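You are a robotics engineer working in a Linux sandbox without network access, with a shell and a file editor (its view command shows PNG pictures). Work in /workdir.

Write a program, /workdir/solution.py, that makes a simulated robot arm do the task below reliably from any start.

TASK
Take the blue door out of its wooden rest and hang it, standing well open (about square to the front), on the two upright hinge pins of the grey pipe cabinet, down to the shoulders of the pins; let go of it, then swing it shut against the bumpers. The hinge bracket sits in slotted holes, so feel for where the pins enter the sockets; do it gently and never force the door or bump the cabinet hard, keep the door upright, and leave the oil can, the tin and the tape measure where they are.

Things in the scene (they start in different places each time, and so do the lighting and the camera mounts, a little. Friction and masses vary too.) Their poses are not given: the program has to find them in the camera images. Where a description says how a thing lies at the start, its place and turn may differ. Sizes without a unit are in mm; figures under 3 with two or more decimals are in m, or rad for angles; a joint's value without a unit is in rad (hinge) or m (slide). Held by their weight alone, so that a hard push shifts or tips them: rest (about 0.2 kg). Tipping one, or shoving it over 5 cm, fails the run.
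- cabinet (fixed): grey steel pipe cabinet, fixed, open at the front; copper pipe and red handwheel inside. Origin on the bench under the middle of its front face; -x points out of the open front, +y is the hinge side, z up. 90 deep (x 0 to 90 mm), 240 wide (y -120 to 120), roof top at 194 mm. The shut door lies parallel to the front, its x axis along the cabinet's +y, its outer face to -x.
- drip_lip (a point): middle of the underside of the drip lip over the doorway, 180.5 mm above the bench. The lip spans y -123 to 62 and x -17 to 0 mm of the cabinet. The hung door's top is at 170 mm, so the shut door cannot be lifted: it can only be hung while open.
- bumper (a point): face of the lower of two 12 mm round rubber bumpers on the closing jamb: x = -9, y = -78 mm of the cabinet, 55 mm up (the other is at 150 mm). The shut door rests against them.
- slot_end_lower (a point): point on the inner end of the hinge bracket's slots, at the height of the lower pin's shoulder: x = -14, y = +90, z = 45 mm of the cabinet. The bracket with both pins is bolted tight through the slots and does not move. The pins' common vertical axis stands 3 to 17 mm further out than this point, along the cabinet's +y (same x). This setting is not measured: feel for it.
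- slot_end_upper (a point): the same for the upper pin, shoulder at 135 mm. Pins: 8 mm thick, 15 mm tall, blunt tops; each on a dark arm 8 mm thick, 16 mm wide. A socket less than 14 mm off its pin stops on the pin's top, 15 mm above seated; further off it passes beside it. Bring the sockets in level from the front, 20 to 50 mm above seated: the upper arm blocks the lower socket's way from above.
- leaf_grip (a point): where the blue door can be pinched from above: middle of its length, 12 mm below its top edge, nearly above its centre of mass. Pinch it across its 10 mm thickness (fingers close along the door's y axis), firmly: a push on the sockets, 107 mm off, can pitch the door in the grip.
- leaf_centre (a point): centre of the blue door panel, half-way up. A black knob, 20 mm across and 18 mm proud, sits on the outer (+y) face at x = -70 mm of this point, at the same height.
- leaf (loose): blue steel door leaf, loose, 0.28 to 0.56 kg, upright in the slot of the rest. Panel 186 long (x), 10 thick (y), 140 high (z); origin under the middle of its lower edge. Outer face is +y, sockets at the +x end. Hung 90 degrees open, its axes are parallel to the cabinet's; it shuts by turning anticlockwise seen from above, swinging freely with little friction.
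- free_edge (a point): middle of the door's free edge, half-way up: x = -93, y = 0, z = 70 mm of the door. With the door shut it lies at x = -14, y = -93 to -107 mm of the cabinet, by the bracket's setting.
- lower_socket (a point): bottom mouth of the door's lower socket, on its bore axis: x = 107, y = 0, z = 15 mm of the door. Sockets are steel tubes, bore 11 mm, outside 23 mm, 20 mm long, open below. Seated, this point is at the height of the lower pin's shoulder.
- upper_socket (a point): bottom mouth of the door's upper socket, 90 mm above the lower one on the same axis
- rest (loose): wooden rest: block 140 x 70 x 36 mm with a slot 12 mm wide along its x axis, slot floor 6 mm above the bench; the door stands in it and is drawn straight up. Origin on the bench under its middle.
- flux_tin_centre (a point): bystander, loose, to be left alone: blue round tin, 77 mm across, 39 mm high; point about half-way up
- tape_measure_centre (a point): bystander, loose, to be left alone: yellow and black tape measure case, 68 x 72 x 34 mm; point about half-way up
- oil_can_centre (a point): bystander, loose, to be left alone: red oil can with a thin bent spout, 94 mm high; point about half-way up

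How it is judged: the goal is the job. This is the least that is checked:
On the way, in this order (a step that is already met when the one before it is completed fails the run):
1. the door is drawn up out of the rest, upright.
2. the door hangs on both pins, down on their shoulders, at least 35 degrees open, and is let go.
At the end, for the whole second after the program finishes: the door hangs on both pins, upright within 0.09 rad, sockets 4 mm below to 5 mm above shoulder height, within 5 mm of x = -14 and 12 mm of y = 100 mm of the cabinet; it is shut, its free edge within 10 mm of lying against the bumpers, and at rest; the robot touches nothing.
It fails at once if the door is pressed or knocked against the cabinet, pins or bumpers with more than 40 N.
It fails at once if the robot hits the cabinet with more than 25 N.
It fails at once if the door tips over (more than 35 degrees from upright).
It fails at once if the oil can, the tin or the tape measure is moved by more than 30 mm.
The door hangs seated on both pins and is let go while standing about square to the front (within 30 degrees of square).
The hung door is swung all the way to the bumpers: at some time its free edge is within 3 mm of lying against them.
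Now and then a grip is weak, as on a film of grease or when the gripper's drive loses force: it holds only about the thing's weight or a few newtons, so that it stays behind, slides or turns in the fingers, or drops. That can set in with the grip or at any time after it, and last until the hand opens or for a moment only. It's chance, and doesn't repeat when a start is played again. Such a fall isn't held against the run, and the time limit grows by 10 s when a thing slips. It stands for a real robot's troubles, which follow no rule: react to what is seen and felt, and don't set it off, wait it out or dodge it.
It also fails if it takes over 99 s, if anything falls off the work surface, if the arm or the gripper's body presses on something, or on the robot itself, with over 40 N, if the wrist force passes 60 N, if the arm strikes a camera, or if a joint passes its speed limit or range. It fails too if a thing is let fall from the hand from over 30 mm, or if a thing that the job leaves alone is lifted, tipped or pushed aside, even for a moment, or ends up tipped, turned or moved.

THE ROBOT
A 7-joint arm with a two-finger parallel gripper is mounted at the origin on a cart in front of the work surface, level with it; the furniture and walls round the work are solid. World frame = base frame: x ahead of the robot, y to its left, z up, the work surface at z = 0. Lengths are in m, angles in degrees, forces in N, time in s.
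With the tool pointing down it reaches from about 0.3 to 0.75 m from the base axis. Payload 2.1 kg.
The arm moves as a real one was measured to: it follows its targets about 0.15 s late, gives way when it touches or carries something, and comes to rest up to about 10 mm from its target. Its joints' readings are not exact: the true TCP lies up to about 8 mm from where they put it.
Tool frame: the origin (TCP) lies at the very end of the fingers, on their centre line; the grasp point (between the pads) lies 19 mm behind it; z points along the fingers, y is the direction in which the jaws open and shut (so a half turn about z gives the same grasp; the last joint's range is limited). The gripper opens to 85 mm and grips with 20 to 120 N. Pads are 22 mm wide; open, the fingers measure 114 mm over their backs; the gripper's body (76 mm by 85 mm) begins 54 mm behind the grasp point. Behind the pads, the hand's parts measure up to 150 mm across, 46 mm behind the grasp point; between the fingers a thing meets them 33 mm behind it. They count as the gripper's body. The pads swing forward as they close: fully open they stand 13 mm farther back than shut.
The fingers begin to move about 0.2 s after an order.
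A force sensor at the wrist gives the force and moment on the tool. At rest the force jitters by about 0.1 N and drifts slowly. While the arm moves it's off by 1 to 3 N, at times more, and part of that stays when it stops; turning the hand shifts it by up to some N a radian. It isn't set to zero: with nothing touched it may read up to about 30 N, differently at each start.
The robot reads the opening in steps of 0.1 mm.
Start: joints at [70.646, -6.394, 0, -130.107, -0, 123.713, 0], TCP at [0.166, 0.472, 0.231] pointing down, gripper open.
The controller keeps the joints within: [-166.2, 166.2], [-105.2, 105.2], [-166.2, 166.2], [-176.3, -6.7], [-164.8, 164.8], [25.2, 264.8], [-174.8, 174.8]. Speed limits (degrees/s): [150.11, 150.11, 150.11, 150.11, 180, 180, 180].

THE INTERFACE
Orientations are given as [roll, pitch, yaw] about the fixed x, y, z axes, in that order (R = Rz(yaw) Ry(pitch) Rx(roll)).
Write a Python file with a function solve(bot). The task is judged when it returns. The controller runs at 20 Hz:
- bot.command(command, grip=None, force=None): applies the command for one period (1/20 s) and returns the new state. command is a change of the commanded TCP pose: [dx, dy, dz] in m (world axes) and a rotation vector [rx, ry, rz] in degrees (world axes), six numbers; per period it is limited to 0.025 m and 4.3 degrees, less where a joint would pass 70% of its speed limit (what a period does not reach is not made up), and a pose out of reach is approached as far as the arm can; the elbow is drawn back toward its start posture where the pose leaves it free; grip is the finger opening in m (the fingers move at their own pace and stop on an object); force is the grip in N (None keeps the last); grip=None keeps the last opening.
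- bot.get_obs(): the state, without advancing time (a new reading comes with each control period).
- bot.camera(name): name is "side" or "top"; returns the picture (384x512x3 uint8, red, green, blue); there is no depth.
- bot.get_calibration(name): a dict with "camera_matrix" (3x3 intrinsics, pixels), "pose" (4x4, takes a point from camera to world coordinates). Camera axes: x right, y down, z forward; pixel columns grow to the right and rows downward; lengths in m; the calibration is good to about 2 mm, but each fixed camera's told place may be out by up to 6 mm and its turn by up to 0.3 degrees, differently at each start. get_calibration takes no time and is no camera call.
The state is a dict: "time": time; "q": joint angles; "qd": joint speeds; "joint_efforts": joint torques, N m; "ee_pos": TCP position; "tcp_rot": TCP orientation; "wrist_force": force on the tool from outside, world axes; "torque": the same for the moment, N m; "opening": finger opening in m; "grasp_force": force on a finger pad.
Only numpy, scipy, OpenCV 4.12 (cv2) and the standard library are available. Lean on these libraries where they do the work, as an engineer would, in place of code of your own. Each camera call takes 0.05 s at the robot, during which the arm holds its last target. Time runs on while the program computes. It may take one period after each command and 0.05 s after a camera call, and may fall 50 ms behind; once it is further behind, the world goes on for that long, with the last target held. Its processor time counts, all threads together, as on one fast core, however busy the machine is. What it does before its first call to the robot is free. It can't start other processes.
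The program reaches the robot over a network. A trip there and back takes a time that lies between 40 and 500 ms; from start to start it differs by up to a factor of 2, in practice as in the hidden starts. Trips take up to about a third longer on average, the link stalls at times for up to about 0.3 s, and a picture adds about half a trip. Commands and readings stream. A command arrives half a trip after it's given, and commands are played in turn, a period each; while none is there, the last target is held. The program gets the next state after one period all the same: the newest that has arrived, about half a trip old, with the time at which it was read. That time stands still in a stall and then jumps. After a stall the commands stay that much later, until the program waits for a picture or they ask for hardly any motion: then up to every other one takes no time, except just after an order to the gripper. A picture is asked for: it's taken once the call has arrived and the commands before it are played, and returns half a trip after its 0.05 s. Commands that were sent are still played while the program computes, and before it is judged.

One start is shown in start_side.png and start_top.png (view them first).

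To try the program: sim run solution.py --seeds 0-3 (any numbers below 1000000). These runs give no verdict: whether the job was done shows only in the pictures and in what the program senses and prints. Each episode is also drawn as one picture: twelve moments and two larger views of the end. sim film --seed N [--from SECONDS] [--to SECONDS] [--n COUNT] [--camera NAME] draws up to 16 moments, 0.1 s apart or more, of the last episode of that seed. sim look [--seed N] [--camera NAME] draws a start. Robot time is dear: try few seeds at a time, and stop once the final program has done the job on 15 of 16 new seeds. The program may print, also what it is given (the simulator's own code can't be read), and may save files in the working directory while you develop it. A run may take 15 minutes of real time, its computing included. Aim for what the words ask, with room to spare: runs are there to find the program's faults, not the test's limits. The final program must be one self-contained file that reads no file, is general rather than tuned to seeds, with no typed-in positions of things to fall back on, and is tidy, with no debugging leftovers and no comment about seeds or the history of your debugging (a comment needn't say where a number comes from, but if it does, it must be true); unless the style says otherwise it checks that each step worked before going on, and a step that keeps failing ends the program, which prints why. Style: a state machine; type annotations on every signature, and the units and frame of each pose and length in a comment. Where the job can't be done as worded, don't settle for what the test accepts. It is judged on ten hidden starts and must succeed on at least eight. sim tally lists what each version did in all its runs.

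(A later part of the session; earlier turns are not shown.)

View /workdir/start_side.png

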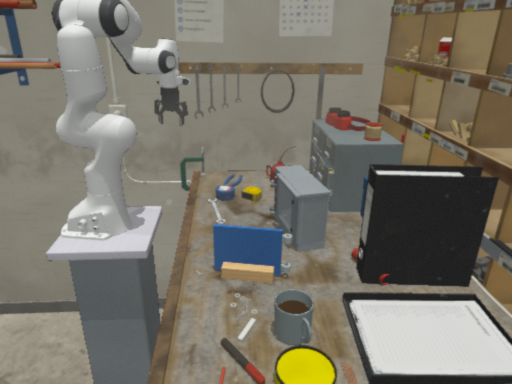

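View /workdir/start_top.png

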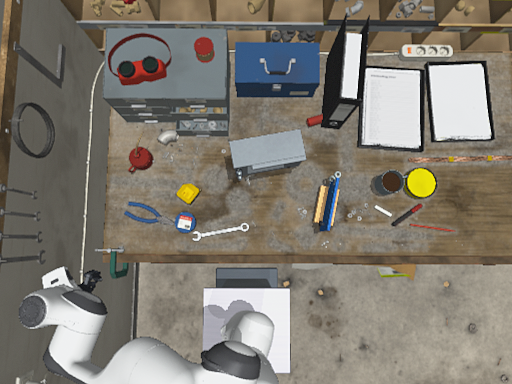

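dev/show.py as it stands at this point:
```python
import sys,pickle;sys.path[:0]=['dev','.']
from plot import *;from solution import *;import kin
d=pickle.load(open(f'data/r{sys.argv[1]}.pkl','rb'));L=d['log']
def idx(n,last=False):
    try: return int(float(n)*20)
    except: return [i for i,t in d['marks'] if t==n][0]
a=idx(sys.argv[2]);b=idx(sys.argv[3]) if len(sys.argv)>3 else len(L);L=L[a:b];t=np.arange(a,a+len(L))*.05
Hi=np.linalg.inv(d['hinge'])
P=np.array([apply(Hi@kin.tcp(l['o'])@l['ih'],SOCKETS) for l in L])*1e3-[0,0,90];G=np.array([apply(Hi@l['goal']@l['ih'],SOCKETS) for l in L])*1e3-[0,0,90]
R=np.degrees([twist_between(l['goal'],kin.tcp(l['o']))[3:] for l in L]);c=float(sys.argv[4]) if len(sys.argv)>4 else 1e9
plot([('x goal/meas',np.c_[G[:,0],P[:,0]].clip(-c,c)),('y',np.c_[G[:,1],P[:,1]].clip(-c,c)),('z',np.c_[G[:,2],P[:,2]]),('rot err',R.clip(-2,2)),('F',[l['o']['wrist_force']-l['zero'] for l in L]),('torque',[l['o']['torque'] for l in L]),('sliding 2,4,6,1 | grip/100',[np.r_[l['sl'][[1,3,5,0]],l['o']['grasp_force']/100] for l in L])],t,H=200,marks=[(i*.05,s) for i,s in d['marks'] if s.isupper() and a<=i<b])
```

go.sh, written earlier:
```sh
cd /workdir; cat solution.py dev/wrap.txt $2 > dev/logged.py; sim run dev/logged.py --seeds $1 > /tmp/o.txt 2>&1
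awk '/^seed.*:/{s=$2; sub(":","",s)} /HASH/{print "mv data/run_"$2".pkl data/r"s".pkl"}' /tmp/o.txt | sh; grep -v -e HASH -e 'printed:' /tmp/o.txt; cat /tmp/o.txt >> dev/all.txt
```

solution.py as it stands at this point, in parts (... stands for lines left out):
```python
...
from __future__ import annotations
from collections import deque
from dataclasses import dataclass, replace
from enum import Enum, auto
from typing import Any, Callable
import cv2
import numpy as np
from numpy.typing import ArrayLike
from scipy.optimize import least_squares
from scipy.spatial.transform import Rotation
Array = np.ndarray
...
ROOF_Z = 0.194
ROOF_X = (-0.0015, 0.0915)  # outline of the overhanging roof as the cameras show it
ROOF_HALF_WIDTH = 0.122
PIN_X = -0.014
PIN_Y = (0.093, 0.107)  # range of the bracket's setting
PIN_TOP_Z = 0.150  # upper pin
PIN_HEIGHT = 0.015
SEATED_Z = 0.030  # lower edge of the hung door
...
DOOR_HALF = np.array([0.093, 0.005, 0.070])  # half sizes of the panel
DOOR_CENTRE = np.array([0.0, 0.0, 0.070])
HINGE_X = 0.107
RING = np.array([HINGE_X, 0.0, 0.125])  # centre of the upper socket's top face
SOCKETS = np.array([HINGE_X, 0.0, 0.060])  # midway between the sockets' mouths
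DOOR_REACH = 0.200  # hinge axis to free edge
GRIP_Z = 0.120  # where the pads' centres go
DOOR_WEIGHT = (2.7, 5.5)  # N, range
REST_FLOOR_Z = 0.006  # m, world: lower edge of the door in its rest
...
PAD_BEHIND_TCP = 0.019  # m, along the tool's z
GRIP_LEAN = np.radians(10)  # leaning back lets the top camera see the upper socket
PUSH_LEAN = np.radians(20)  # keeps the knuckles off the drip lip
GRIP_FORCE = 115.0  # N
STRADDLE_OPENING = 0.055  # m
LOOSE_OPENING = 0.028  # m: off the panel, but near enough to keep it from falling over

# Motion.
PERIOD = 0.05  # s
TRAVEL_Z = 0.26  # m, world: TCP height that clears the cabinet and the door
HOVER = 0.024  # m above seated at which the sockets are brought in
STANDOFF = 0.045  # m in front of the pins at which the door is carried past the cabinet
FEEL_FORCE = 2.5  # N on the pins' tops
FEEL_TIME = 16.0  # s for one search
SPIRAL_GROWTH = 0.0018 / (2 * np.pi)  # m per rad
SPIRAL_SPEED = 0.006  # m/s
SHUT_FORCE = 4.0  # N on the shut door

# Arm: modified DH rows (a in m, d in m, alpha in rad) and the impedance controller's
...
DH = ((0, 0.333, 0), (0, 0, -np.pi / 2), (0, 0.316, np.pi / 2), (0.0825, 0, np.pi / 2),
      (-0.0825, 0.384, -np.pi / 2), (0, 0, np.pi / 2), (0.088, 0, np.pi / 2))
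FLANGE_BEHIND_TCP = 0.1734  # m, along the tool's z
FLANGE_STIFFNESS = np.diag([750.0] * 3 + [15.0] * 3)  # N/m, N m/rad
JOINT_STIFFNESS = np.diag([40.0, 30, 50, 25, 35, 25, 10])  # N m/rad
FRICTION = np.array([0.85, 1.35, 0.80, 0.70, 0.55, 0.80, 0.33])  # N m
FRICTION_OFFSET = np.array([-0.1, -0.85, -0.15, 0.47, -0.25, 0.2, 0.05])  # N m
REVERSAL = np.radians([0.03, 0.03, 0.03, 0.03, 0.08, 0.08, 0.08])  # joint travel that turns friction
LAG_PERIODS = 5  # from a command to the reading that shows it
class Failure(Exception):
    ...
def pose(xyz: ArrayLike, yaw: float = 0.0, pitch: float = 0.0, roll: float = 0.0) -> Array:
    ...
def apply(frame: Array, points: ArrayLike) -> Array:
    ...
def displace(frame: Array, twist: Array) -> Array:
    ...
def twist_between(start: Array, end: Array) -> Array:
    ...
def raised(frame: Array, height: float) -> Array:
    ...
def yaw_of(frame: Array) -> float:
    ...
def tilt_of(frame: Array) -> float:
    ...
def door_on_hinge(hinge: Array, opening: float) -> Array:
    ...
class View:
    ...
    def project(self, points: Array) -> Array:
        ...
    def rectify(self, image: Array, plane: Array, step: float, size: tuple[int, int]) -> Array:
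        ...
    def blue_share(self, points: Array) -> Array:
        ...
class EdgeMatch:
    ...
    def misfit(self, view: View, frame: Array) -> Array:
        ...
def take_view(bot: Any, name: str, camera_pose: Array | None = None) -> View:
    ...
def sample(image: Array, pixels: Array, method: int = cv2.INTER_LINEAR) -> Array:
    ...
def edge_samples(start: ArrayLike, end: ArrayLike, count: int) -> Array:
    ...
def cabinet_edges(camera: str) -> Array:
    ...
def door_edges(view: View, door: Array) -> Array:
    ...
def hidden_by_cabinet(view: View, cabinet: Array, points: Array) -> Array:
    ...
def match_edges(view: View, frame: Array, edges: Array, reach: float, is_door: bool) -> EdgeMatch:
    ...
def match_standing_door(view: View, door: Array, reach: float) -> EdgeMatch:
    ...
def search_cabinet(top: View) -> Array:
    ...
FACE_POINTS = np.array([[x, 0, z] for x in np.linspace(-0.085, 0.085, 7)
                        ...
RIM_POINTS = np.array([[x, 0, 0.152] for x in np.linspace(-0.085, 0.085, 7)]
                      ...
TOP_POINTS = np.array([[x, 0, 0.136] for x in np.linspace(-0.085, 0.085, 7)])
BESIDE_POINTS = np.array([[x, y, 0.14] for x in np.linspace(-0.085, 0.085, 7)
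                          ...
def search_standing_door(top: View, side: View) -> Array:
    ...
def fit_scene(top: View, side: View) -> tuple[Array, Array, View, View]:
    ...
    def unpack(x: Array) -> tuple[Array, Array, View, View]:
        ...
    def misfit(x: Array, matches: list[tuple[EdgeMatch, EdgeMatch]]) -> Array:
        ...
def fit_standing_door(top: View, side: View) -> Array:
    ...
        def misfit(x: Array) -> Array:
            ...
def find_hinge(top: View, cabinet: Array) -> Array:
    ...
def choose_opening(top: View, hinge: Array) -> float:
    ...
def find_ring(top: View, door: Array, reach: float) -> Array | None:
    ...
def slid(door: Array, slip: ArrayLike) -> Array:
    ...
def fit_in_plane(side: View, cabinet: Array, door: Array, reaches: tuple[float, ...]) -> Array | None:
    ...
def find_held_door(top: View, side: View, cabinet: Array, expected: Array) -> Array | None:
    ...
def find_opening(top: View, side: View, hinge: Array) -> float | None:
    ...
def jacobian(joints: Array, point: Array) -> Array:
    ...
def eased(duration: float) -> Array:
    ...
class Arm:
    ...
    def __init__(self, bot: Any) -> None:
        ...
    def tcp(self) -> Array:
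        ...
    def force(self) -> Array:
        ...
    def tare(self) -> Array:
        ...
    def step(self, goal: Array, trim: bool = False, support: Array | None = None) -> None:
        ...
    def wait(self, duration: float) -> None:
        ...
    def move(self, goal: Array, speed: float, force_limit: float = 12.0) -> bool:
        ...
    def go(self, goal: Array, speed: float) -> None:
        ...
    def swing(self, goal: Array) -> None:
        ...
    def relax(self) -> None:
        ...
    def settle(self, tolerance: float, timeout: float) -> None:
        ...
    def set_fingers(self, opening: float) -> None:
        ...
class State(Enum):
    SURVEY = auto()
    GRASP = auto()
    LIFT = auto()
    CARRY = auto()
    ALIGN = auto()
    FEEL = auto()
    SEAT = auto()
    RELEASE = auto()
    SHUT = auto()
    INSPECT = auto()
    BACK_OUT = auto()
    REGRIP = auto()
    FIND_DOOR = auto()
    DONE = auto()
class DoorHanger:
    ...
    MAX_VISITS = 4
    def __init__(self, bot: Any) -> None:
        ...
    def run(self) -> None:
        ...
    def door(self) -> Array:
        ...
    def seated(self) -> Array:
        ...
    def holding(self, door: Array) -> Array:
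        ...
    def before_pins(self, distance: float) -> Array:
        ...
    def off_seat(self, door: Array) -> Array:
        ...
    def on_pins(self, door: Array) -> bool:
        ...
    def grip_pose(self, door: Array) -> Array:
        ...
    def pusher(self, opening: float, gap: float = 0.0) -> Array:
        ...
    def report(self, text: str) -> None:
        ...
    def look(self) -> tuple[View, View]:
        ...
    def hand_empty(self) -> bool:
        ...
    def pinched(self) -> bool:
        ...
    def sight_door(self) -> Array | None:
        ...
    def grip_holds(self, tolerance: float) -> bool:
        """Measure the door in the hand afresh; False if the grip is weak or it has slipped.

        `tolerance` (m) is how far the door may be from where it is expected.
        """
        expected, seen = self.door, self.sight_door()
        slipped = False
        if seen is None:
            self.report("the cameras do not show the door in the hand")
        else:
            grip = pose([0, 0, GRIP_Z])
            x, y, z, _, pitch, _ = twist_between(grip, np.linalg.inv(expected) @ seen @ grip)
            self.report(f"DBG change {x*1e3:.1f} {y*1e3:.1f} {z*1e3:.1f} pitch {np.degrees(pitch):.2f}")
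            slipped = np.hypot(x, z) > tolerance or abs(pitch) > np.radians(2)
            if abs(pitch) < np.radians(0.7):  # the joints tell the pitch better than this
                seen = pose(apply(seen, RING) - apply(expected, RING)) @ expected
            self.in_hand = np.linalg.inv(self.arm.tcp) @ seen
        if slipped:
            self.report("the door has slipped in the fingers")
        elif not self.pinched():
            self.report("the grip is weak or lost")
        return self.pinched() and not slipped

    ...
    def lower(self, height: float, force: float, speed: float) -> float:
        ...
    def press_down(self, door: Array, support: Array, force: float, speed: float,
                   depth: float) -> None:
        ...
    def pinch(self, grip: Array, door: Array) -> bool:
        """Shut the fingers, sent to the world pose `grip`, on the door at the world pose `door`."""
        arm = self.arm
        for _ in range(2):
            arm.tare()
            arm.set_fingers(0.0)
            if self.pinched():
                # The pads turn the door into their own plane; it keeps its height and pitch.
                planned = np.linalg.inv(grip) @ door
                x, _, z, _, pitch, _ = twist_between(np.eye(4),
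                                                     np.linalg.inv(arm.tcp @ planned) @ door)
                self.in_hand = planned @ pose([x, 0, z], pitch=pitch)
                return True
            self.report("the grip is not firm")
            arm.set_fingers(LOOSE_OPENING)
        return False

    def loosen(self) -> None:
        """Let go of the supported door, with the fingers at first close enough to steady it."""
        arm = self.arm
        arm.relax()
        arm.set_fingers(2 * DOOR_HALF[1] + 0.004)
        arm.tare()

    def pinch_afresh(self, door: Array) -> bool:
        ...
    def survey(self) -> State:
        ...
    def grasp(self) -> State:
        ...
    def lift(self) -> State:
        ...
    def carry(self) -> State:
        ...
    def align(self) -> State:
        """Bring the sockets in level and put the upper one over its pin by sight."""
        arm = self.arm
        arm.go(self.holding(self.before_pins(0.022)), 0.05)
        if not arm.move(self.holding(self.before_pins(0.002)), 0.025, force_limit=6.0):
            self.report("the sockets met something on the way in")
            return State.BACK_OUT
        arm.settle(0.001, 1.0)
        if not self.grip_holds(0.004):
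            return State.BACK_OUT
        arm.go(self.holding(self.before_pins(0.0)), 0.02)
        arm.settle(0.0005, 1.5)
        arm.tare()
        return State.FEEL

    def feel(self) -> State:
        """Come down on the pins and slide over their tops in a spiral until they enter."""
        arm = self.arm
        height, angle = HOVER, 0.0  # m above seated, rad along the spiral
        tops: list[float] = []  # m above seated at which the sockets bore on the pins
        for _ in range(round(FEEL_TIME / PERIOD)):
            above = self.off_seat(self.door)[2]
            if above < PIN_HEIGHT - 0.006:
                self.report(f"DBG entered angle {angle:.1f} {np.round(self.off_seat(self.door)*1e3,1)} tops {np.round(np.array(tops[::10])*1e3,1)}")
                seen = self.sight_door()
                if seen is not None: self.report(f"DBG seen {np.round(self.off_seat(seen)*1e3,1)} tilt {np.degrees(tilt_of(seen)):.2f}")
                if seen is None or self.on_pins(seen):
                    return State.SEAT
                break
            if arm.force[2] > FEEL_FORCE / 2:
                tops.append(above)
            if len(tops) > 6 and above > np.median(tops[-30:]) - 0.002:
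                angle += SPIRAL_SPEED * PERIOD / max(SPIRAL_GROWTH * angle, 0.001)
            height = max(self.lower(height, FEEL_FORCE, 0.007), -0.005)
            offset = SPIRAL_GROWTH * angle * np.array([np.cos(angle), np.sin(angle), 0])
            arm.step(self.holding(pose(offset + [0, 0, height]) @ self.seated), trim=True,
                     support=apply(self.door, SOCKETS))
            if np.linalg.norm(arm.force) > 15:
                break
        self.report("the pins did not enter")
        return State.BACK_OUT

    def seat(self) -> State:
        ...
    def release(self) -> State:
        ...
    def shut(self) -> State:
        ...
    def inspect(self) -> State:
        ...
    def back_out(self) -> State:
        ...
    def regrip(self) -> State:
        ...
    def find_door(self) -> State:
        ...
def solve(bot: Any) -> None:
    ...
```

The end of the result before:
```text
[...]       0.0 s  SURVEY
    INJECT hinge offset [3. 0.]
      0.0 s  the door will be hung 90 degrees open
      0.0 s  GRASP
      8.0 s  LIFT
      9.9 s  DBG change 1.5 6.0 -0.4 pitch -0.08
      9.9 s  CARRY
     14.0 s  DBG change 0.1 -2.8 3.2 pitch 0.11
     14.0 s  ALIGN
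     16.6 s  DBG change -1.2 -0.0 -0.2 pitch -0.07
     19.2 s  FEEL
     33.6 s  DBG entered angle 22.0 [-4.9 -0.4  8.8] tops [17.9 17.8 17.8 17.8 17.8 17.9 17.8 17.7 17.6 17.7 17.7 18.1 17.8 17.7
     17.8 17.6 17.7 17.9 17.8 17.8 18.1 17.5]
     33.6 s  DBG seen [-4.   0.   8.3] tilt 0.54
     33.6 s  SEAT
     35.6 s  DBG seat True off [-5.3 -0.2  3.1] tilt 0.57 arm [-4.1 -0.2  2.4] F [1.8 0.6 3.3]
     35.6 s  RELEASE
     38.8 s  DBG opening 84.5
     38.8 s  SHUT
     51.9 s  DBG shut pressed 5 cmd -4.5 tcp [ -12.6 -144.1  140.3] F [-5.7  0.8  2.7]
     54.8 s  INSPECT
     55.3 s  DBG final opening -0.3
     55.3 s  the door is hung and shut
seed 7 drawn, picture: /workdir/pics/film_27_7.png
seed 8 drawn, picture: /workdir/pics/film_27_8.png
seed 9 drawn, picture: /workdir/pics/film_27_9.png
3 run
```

```bash
cd /workdir; python3 dev/show.py 9 FEEL RELEASE 8
```

View /tmp/p.png

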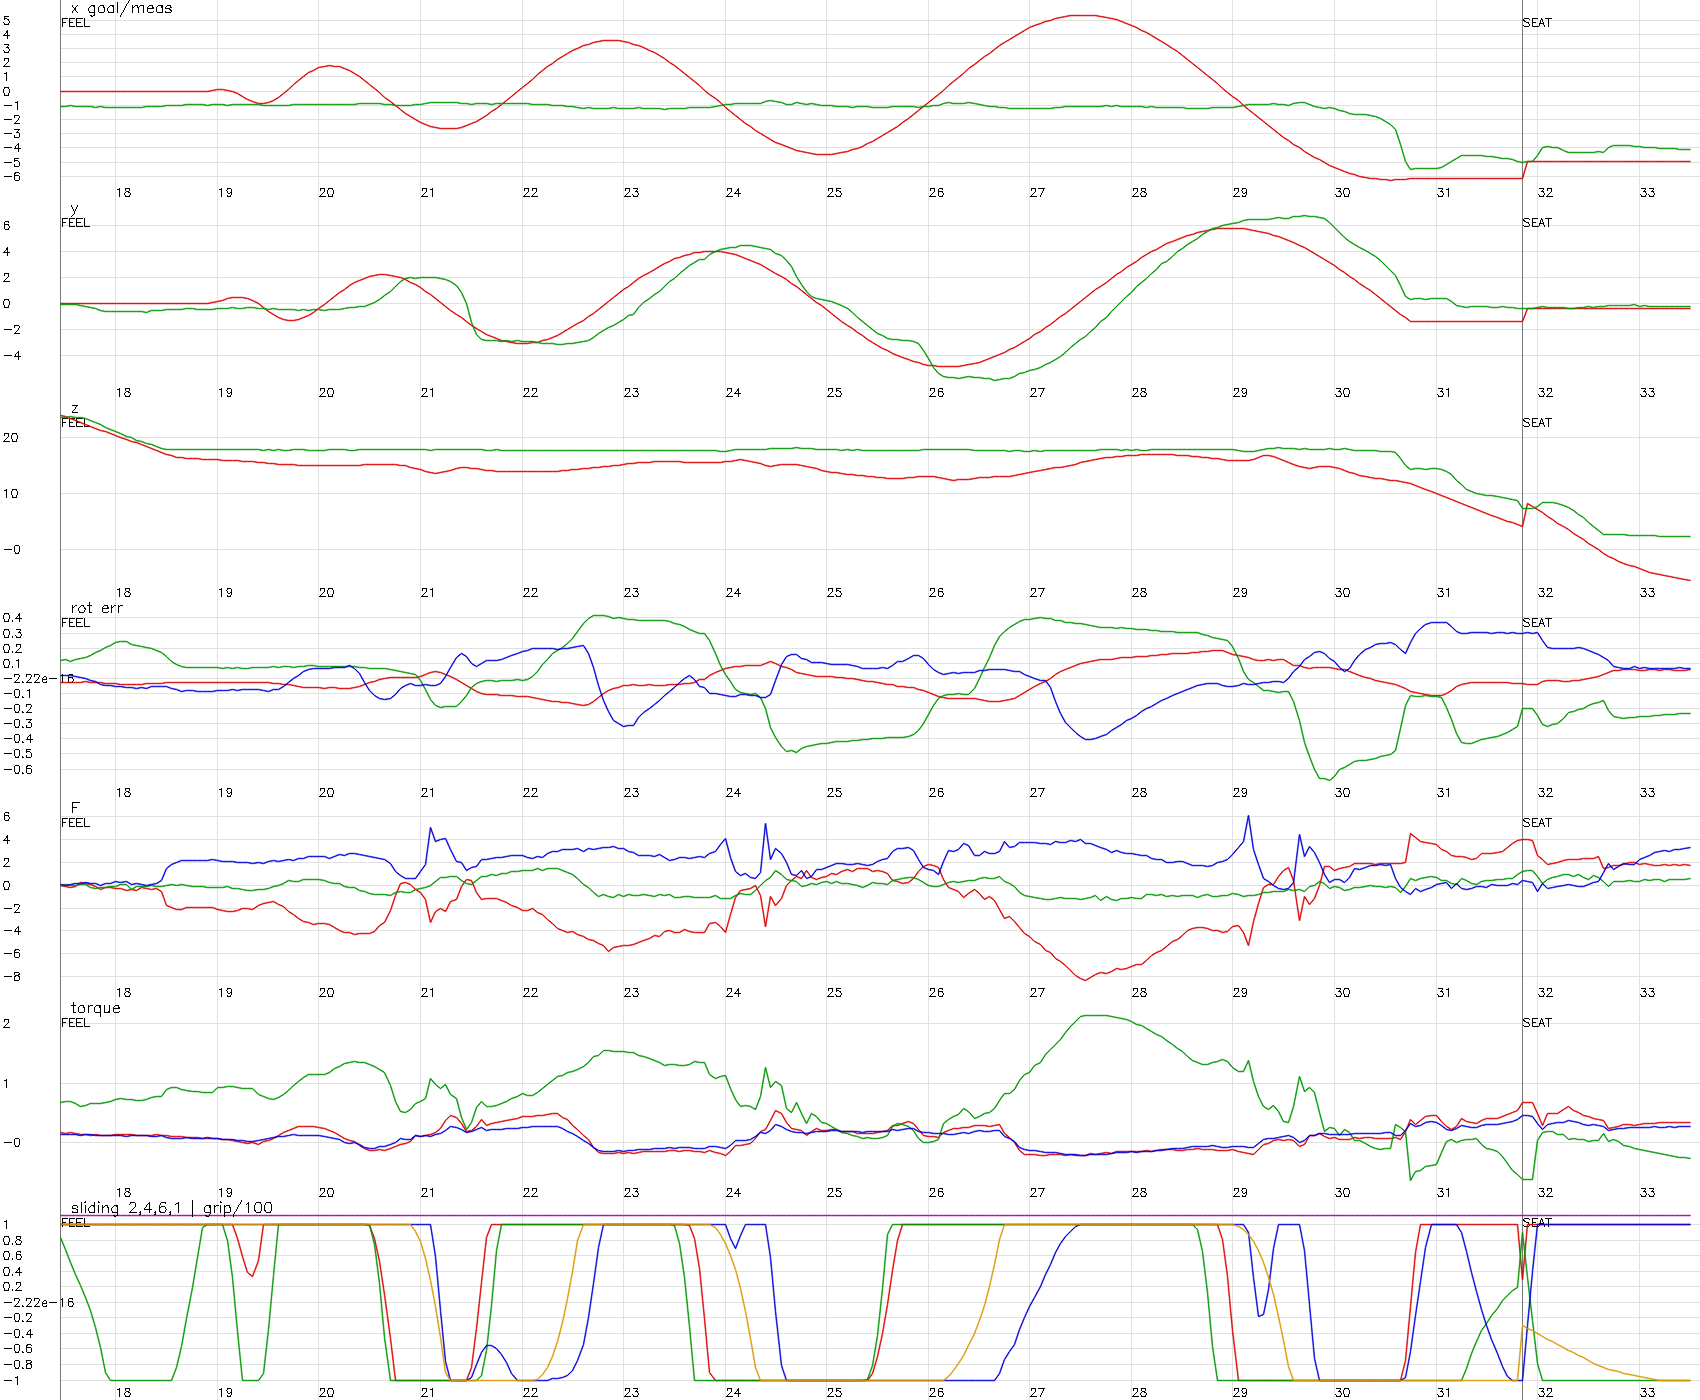

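```bash
cd /workdir; python3 - <<'E'
s=open('solution.py').read()
s=s.replace('''            offset = SPIRAL_GROWTH * angle * np.array([np.cos(angle), np.sin(angle), 0])
''','''            # More sideways force than friction gives: the sockets rub on the cabinet's front.
            centre += 0.004 * PERIOD * (arm.force - np.clip(arm.force, -2.5, 2.5)) * [1, 1, 0]
            offset = centre + SPIRAL_GROWTH * angle * np.array([np.cos(angle), np.sin(angle), 0])
''')
s=s.replace('''        tops: list[float] = []''','''        centre = np.zeros(3)  # m, world axes: the spiral's middle from the pins as seen
        tops: list[float] = []''')
s=s.replace("FEEL_FORCE = 2.5","FEEL_FORCE = 2.0").replace("abs(pitch) < np.radians(0.7)","abs(pitch) < np.radians(1.1)")
s=s.replace('''        arm.go(self.holding(self.before_pins(0.0)), 0.02)
        arm.settle(0.0005, 1.5)
        arm.tare()
''','''        arm.tare()
        arm.go(self.holding(self.before_pins(0.0)), 0.02)
        arm.settle(0.0005, 1.5)
''')
open('solution.py','w').write(s)
E
sh dev/go.sh 10-17 | grep -v -E ' s  [A-Z_]+$'
```

```text
seed 10: ran (45.77 s, 0.58 s of it while the program computed)
  peaks (forces smoothed over 0.04 s; joint_speed as a share of its limit): {'wrist_N': 6.82, 'joint_speed': 0.37}
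      0.0 s  the door will be hung 90 degrees open
     10.4 s  DBG change -0.2 7.2 -0.9 pitch -0.13
     15.5 s  DBG change 2.3 -4.0 3.4 pitch -0.05
     18.2 s  DBG change -0.2 0.4 -0.3 pitch 0.15
     21.9 s  DBG entered angle 0.0 [ 0.1 -0.   8.9] tops []
     21.9 s  DBG seen [-0.1 -0.   5.2] tilt 0.76
     24.0 s  DBG seat True off [ 0.7 -0.5  2.1] tilt 0.17 arm [ 0.8 -0.1  1.6] F [0.1 0.1 3.3]
     27.1 s  DBG opening 83.0
     40.6 s  DBG shut pressed 5 cmd -6.2 tcp [  -8.3 -144.5  140.2] F [-6.1 -0.6  2.5]
     44.0 s  DBG final opening -1.5
     44.0 s  the door is hung and shut
seed 11: ran (44.71 s, 0.51 s of it while the program computed)
  peaks (forces smoothed over 0.04 s; joint_speed as a share of its limit): {'wrist_N': 6.74, 'joint_speed': 0.37}
      0.0 s  the door will be hung 90 degrees open
     10.1 s  DBG change 0.5 4.8 -1.1 pitch -0.30
     14.0 s  DBG change -0.6 -4.0 0.9 pitch 0.10
     16.7 s  DBG change -1.1 0.4 -0.2 pitch -0.20
     20.5 s  DBG entered angle 0.0 [-0.1 -0.   8.8] tops []
     20.5 s  DBG seen [ 0.4 -0.   7. ] tilt 0.07
     22.7 s  DBG seat True off [ 0.9 -0.5  0.5] tilt 0.19 arm [ 0.5 -0.1  0.4] F [ 0.1 -0.   3.4]
     25.9 s  DBG opening 83.0
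     39.4 s  DBG shut pressed 5 cmd -7.0 tcp [  -6.4 -144.3  140.2] F [-5.9  0.2  3. ]
     42.9 s  DBG final opening -1.2
     42.9 s  the door is hung and shut
seed 12: ran (56.58 s, 0.56 s of it while the program computed)
  peaks (forces smoothed over 0.04 s; joint_speed as a share of its limit): {'wrist_N': 6.25, 'joint_speed': 0.35}
      0.0 s  the door will be hung 90 degrees open
      9.9 s  DBG change -0.8 9.6 0.1 pitch -0.37
     14.9 s  DBG change -2.0 -7.2 -4.6 pitch 3.33
     14.9 s  the door has slipped in the fingers
     18.1 s  DBG standing [0.4429 0.0901 0.0052] tilt 0.94
     23.9 s  DBG change 0.8 0.8 -1.4 pitch 1.38
     25.6 s  DBG change 0.6 -0.8 0.2 pitch -0.00
     28.4 s  DBG change -0.3 -0.0 -0.2 pitch 0.03
     32.3 s  DBG entered angle 0.0 [ 0.  -0.   8.6] tops []
     32.3 s  DBG seen [-0.1 -0.   7.3] tilt 0.08
     34.6 s  DBG seat True off [ 1.5 -0.3  3.7] tilt 0.77 arm [1.1 0.1 1.8] F [0.1 0.  3.5]
     37.8 s  DBG opening 83.5
     51.3 s  DBG shut pressed 5 cmd -6.3 tcp [  -5.7 -144.   140.1] F [-5.   0.3  2.4]
     54.7 s  DBG final opening -1.3
     54.7 s  the door is hung and shut
seed 13: ran (43.98 s, 0.56 s of it while the program computed)
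  peaks (forces smoothed over 0.04 s; joint_speed as a share of its limit): {'wrist_N': 5.66, 'joint_speed': 0.38}
      0.0 s  the door will be hung 90 degrees open
     10.5 s  DBG change 1.4 6.4 -0.6 pitch -0.22
     13.6 s  DBG change -1.9 -2.4 1.6 pitch 0.64
     16.3 s  DBG change 0.0 -0.8 1.0 pitch 0.63
     20.0 s  DBG entered angle 0.0 [-0.   0.   8.8] tops []
     20.0 s  DBG seen [-0.1  0.   7.3] tilt 0.41
     22.4 s  DBG seat True off [ 1.  -0.6  1.4] tilt 0.25 arm [ 0.9 -0.2  0.7] F [0.1 0.1 3.7]
     25.6 s  DBG opening 83.5
     38.8 s  DBG shut pressed 5 cmd -5.1 tcp [ -10.4 -143.7  140.2] F [-5.5 -0.   2. ]
     42.2 s  DBG final opening -1.5
     42.2 s  the door is hung and shut
seed 14: ran (46.33 s, 0.6 s of it while the program computed)
  peaks (forces smoothed over 0.04 s; joint_speed as a share of its limit): {'wrist_N': 6.6, 'joint_speed': 0.35}
      0.0 s  the door will be hung 90 degrees open
     10.4 s  DBG change 1.6 6.4 -1.6 pitch -0.12
     15.4 s  DBG change -3.4 -2.0 2.2 pitch -0.35
     18.2 s  DBG change -0.2 -0.4 -0.9 pitch 0.22
     22.2 s  DBG entered angle 0.0 [0.3 0.3 8.8] tops []
     22.2 s  DBG seen [0.2 0.3 6.6] tilt 0.36
     24.5 s  DBG seat True off [ 0.9 -0.3  0.1] tilt 0.01 arm [1.5 0.1 0.2] F [-0.   0.   3.6]
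     27.7 s  DBG opening 84.0
     41.2 s  DBG shut pressed 5 cmd -6.0 tcp [  -7.3 -143.9  140.1] F [-5.8 -0.6  2.7]
     44.6 s  DBG final opening -1.8
     44.6 s  the door is hung and shut
seed 15: ran (46.25 s, 0.68 s of it while the program computed)
  peaks (forces smoothed over 0.04 s; joint_speed as a share of its limit): {'wrist_N': 6.21, 'joint_speed': 0.36}
      0.0 s  the door will be hung 90 degrees open
     10.0 s  DBG change 1.8 8.4 -0.4 pitch -0.37
     14.3 s  DBG change -5.2 -4.8 0.8 pitch 0.58
     17.1 s  DBG change -0.0 0.4 0.2 pitch 0.89
     22.1 s  DBG entered angle 0.0 [0.2 0.  8.9] tops []
     22.1 s  DBG seen [-0.4  0.   7.6] tilt 0.77
     24.4 s  DBG seat True off [0.6 0.  1.2] tilt 0.39 arm [1.  0.  0.3] F [0.  0.3 3.4]
     27.5 s  DBG opening 83.5
     41.0 s  DBG shut pressed 5 cmd -6.1 tcp [  -8.7 -144.8  140.3] F [-5.4  1.   2.5]
     44.4 s  DBG final opening -1.5
     44.4 s  the door is hung and shut
seed 16: ran (45.45 s, 0.6 s of it while the program computed)
  peaks (forces smoothed over 0.04 s; joint_speed as a share of its limit): {'wrist_N': 7.72, 'joint_speed': 0.38}
      0.0 s  the door will be hung 90 degrees open
     10.1 s  DBG change 0.2 1.2 0.4 pitch -0.35
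     14.6 s  DBG change -1.4 -4.0 0.4 pitch 0.37
     17.3 s  DBG change -0.7 0.4 0.2 pitch 0.06
     21.2 s  DBG entered angle 0.0 [0.  0.1 8.7] tops []
     21.2 s  DBG seen [ 0.9 -0.3  7.5] tilt 0.09
     23.5 s  DBG seat True off [ 1.3 -0.4  2. ] tilt 0.42 arm [ 0.8 -0.   1.2] F [0.1 0.  3.4]
     26.6 s  DBG opening 82.2
     40.1 s  DBG shut pressed 5 cmd -6.8 tcp [  -8.7 -144.3  140.2] F [-5.9 -0.2  2.3]
     43.5 s  DBG final opening -1.5
     43.5 s  the door is hung and shut
seed 17: ran (45.98 s, 0.64 s of it while the program computed)
  peaks (forces smoothed over 0.04 s; joint_speed as a share of its limit): {'wrist_N': 6.95, 'joint_speed': 0.36}
      0.0 s  the door will be hung 90 degrees open
     10.0 s  DBG change -0.6 4.0 -2.4 pitch 0.12
     14.9 s  DBG change 0.7 -3.6 0.5 pitch -0.29
     17.7 s  DBG change -0.5 0.4 -1.5 pitch -0.67
     21.9 s  DBG entered angle 0.0 [0.  0.  8.7] tops []
     21.9 s  DBG seen [-0.9  0.   6.5] tilt 0.30
     24.0 s  DBG seat True off [0.3 0.  1.3] tilt 0.11 arm [0.9 0.  1.1] F [ 0.2 -0.2  3.4]
     27.1 s  DBG opening 82.5
     40.9 s  DBG shut pressed 5 cmd -7.7 tcp [  -4.4 -144.4  140.1] F [-6.   1.1  2.6]
     44.2 s  DBG final opening -1.0
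     44.2 s  the door is hung and shut
seed 10 drawn, picture: /workdir/pics/film_35_10.png
seed 11 drawn, picture: /workdir/pics/film_35_11.png
seed 12 drawn, picture: /workdir/pics/film_35_12.png
seed 13 drawn, picture: /workdir/pics/film_35_13.png
seed 14 drawn, picture: /workdir/pics/film_35_14.png
seed 15 drawn, picture: /workdir/pics/film_35_15.png
seed 16 drawn, picture: /workdir/pics/film_35_16.png
seed 17 drawn, picture: /workdir/pics/film_35_17.png
8 run
```

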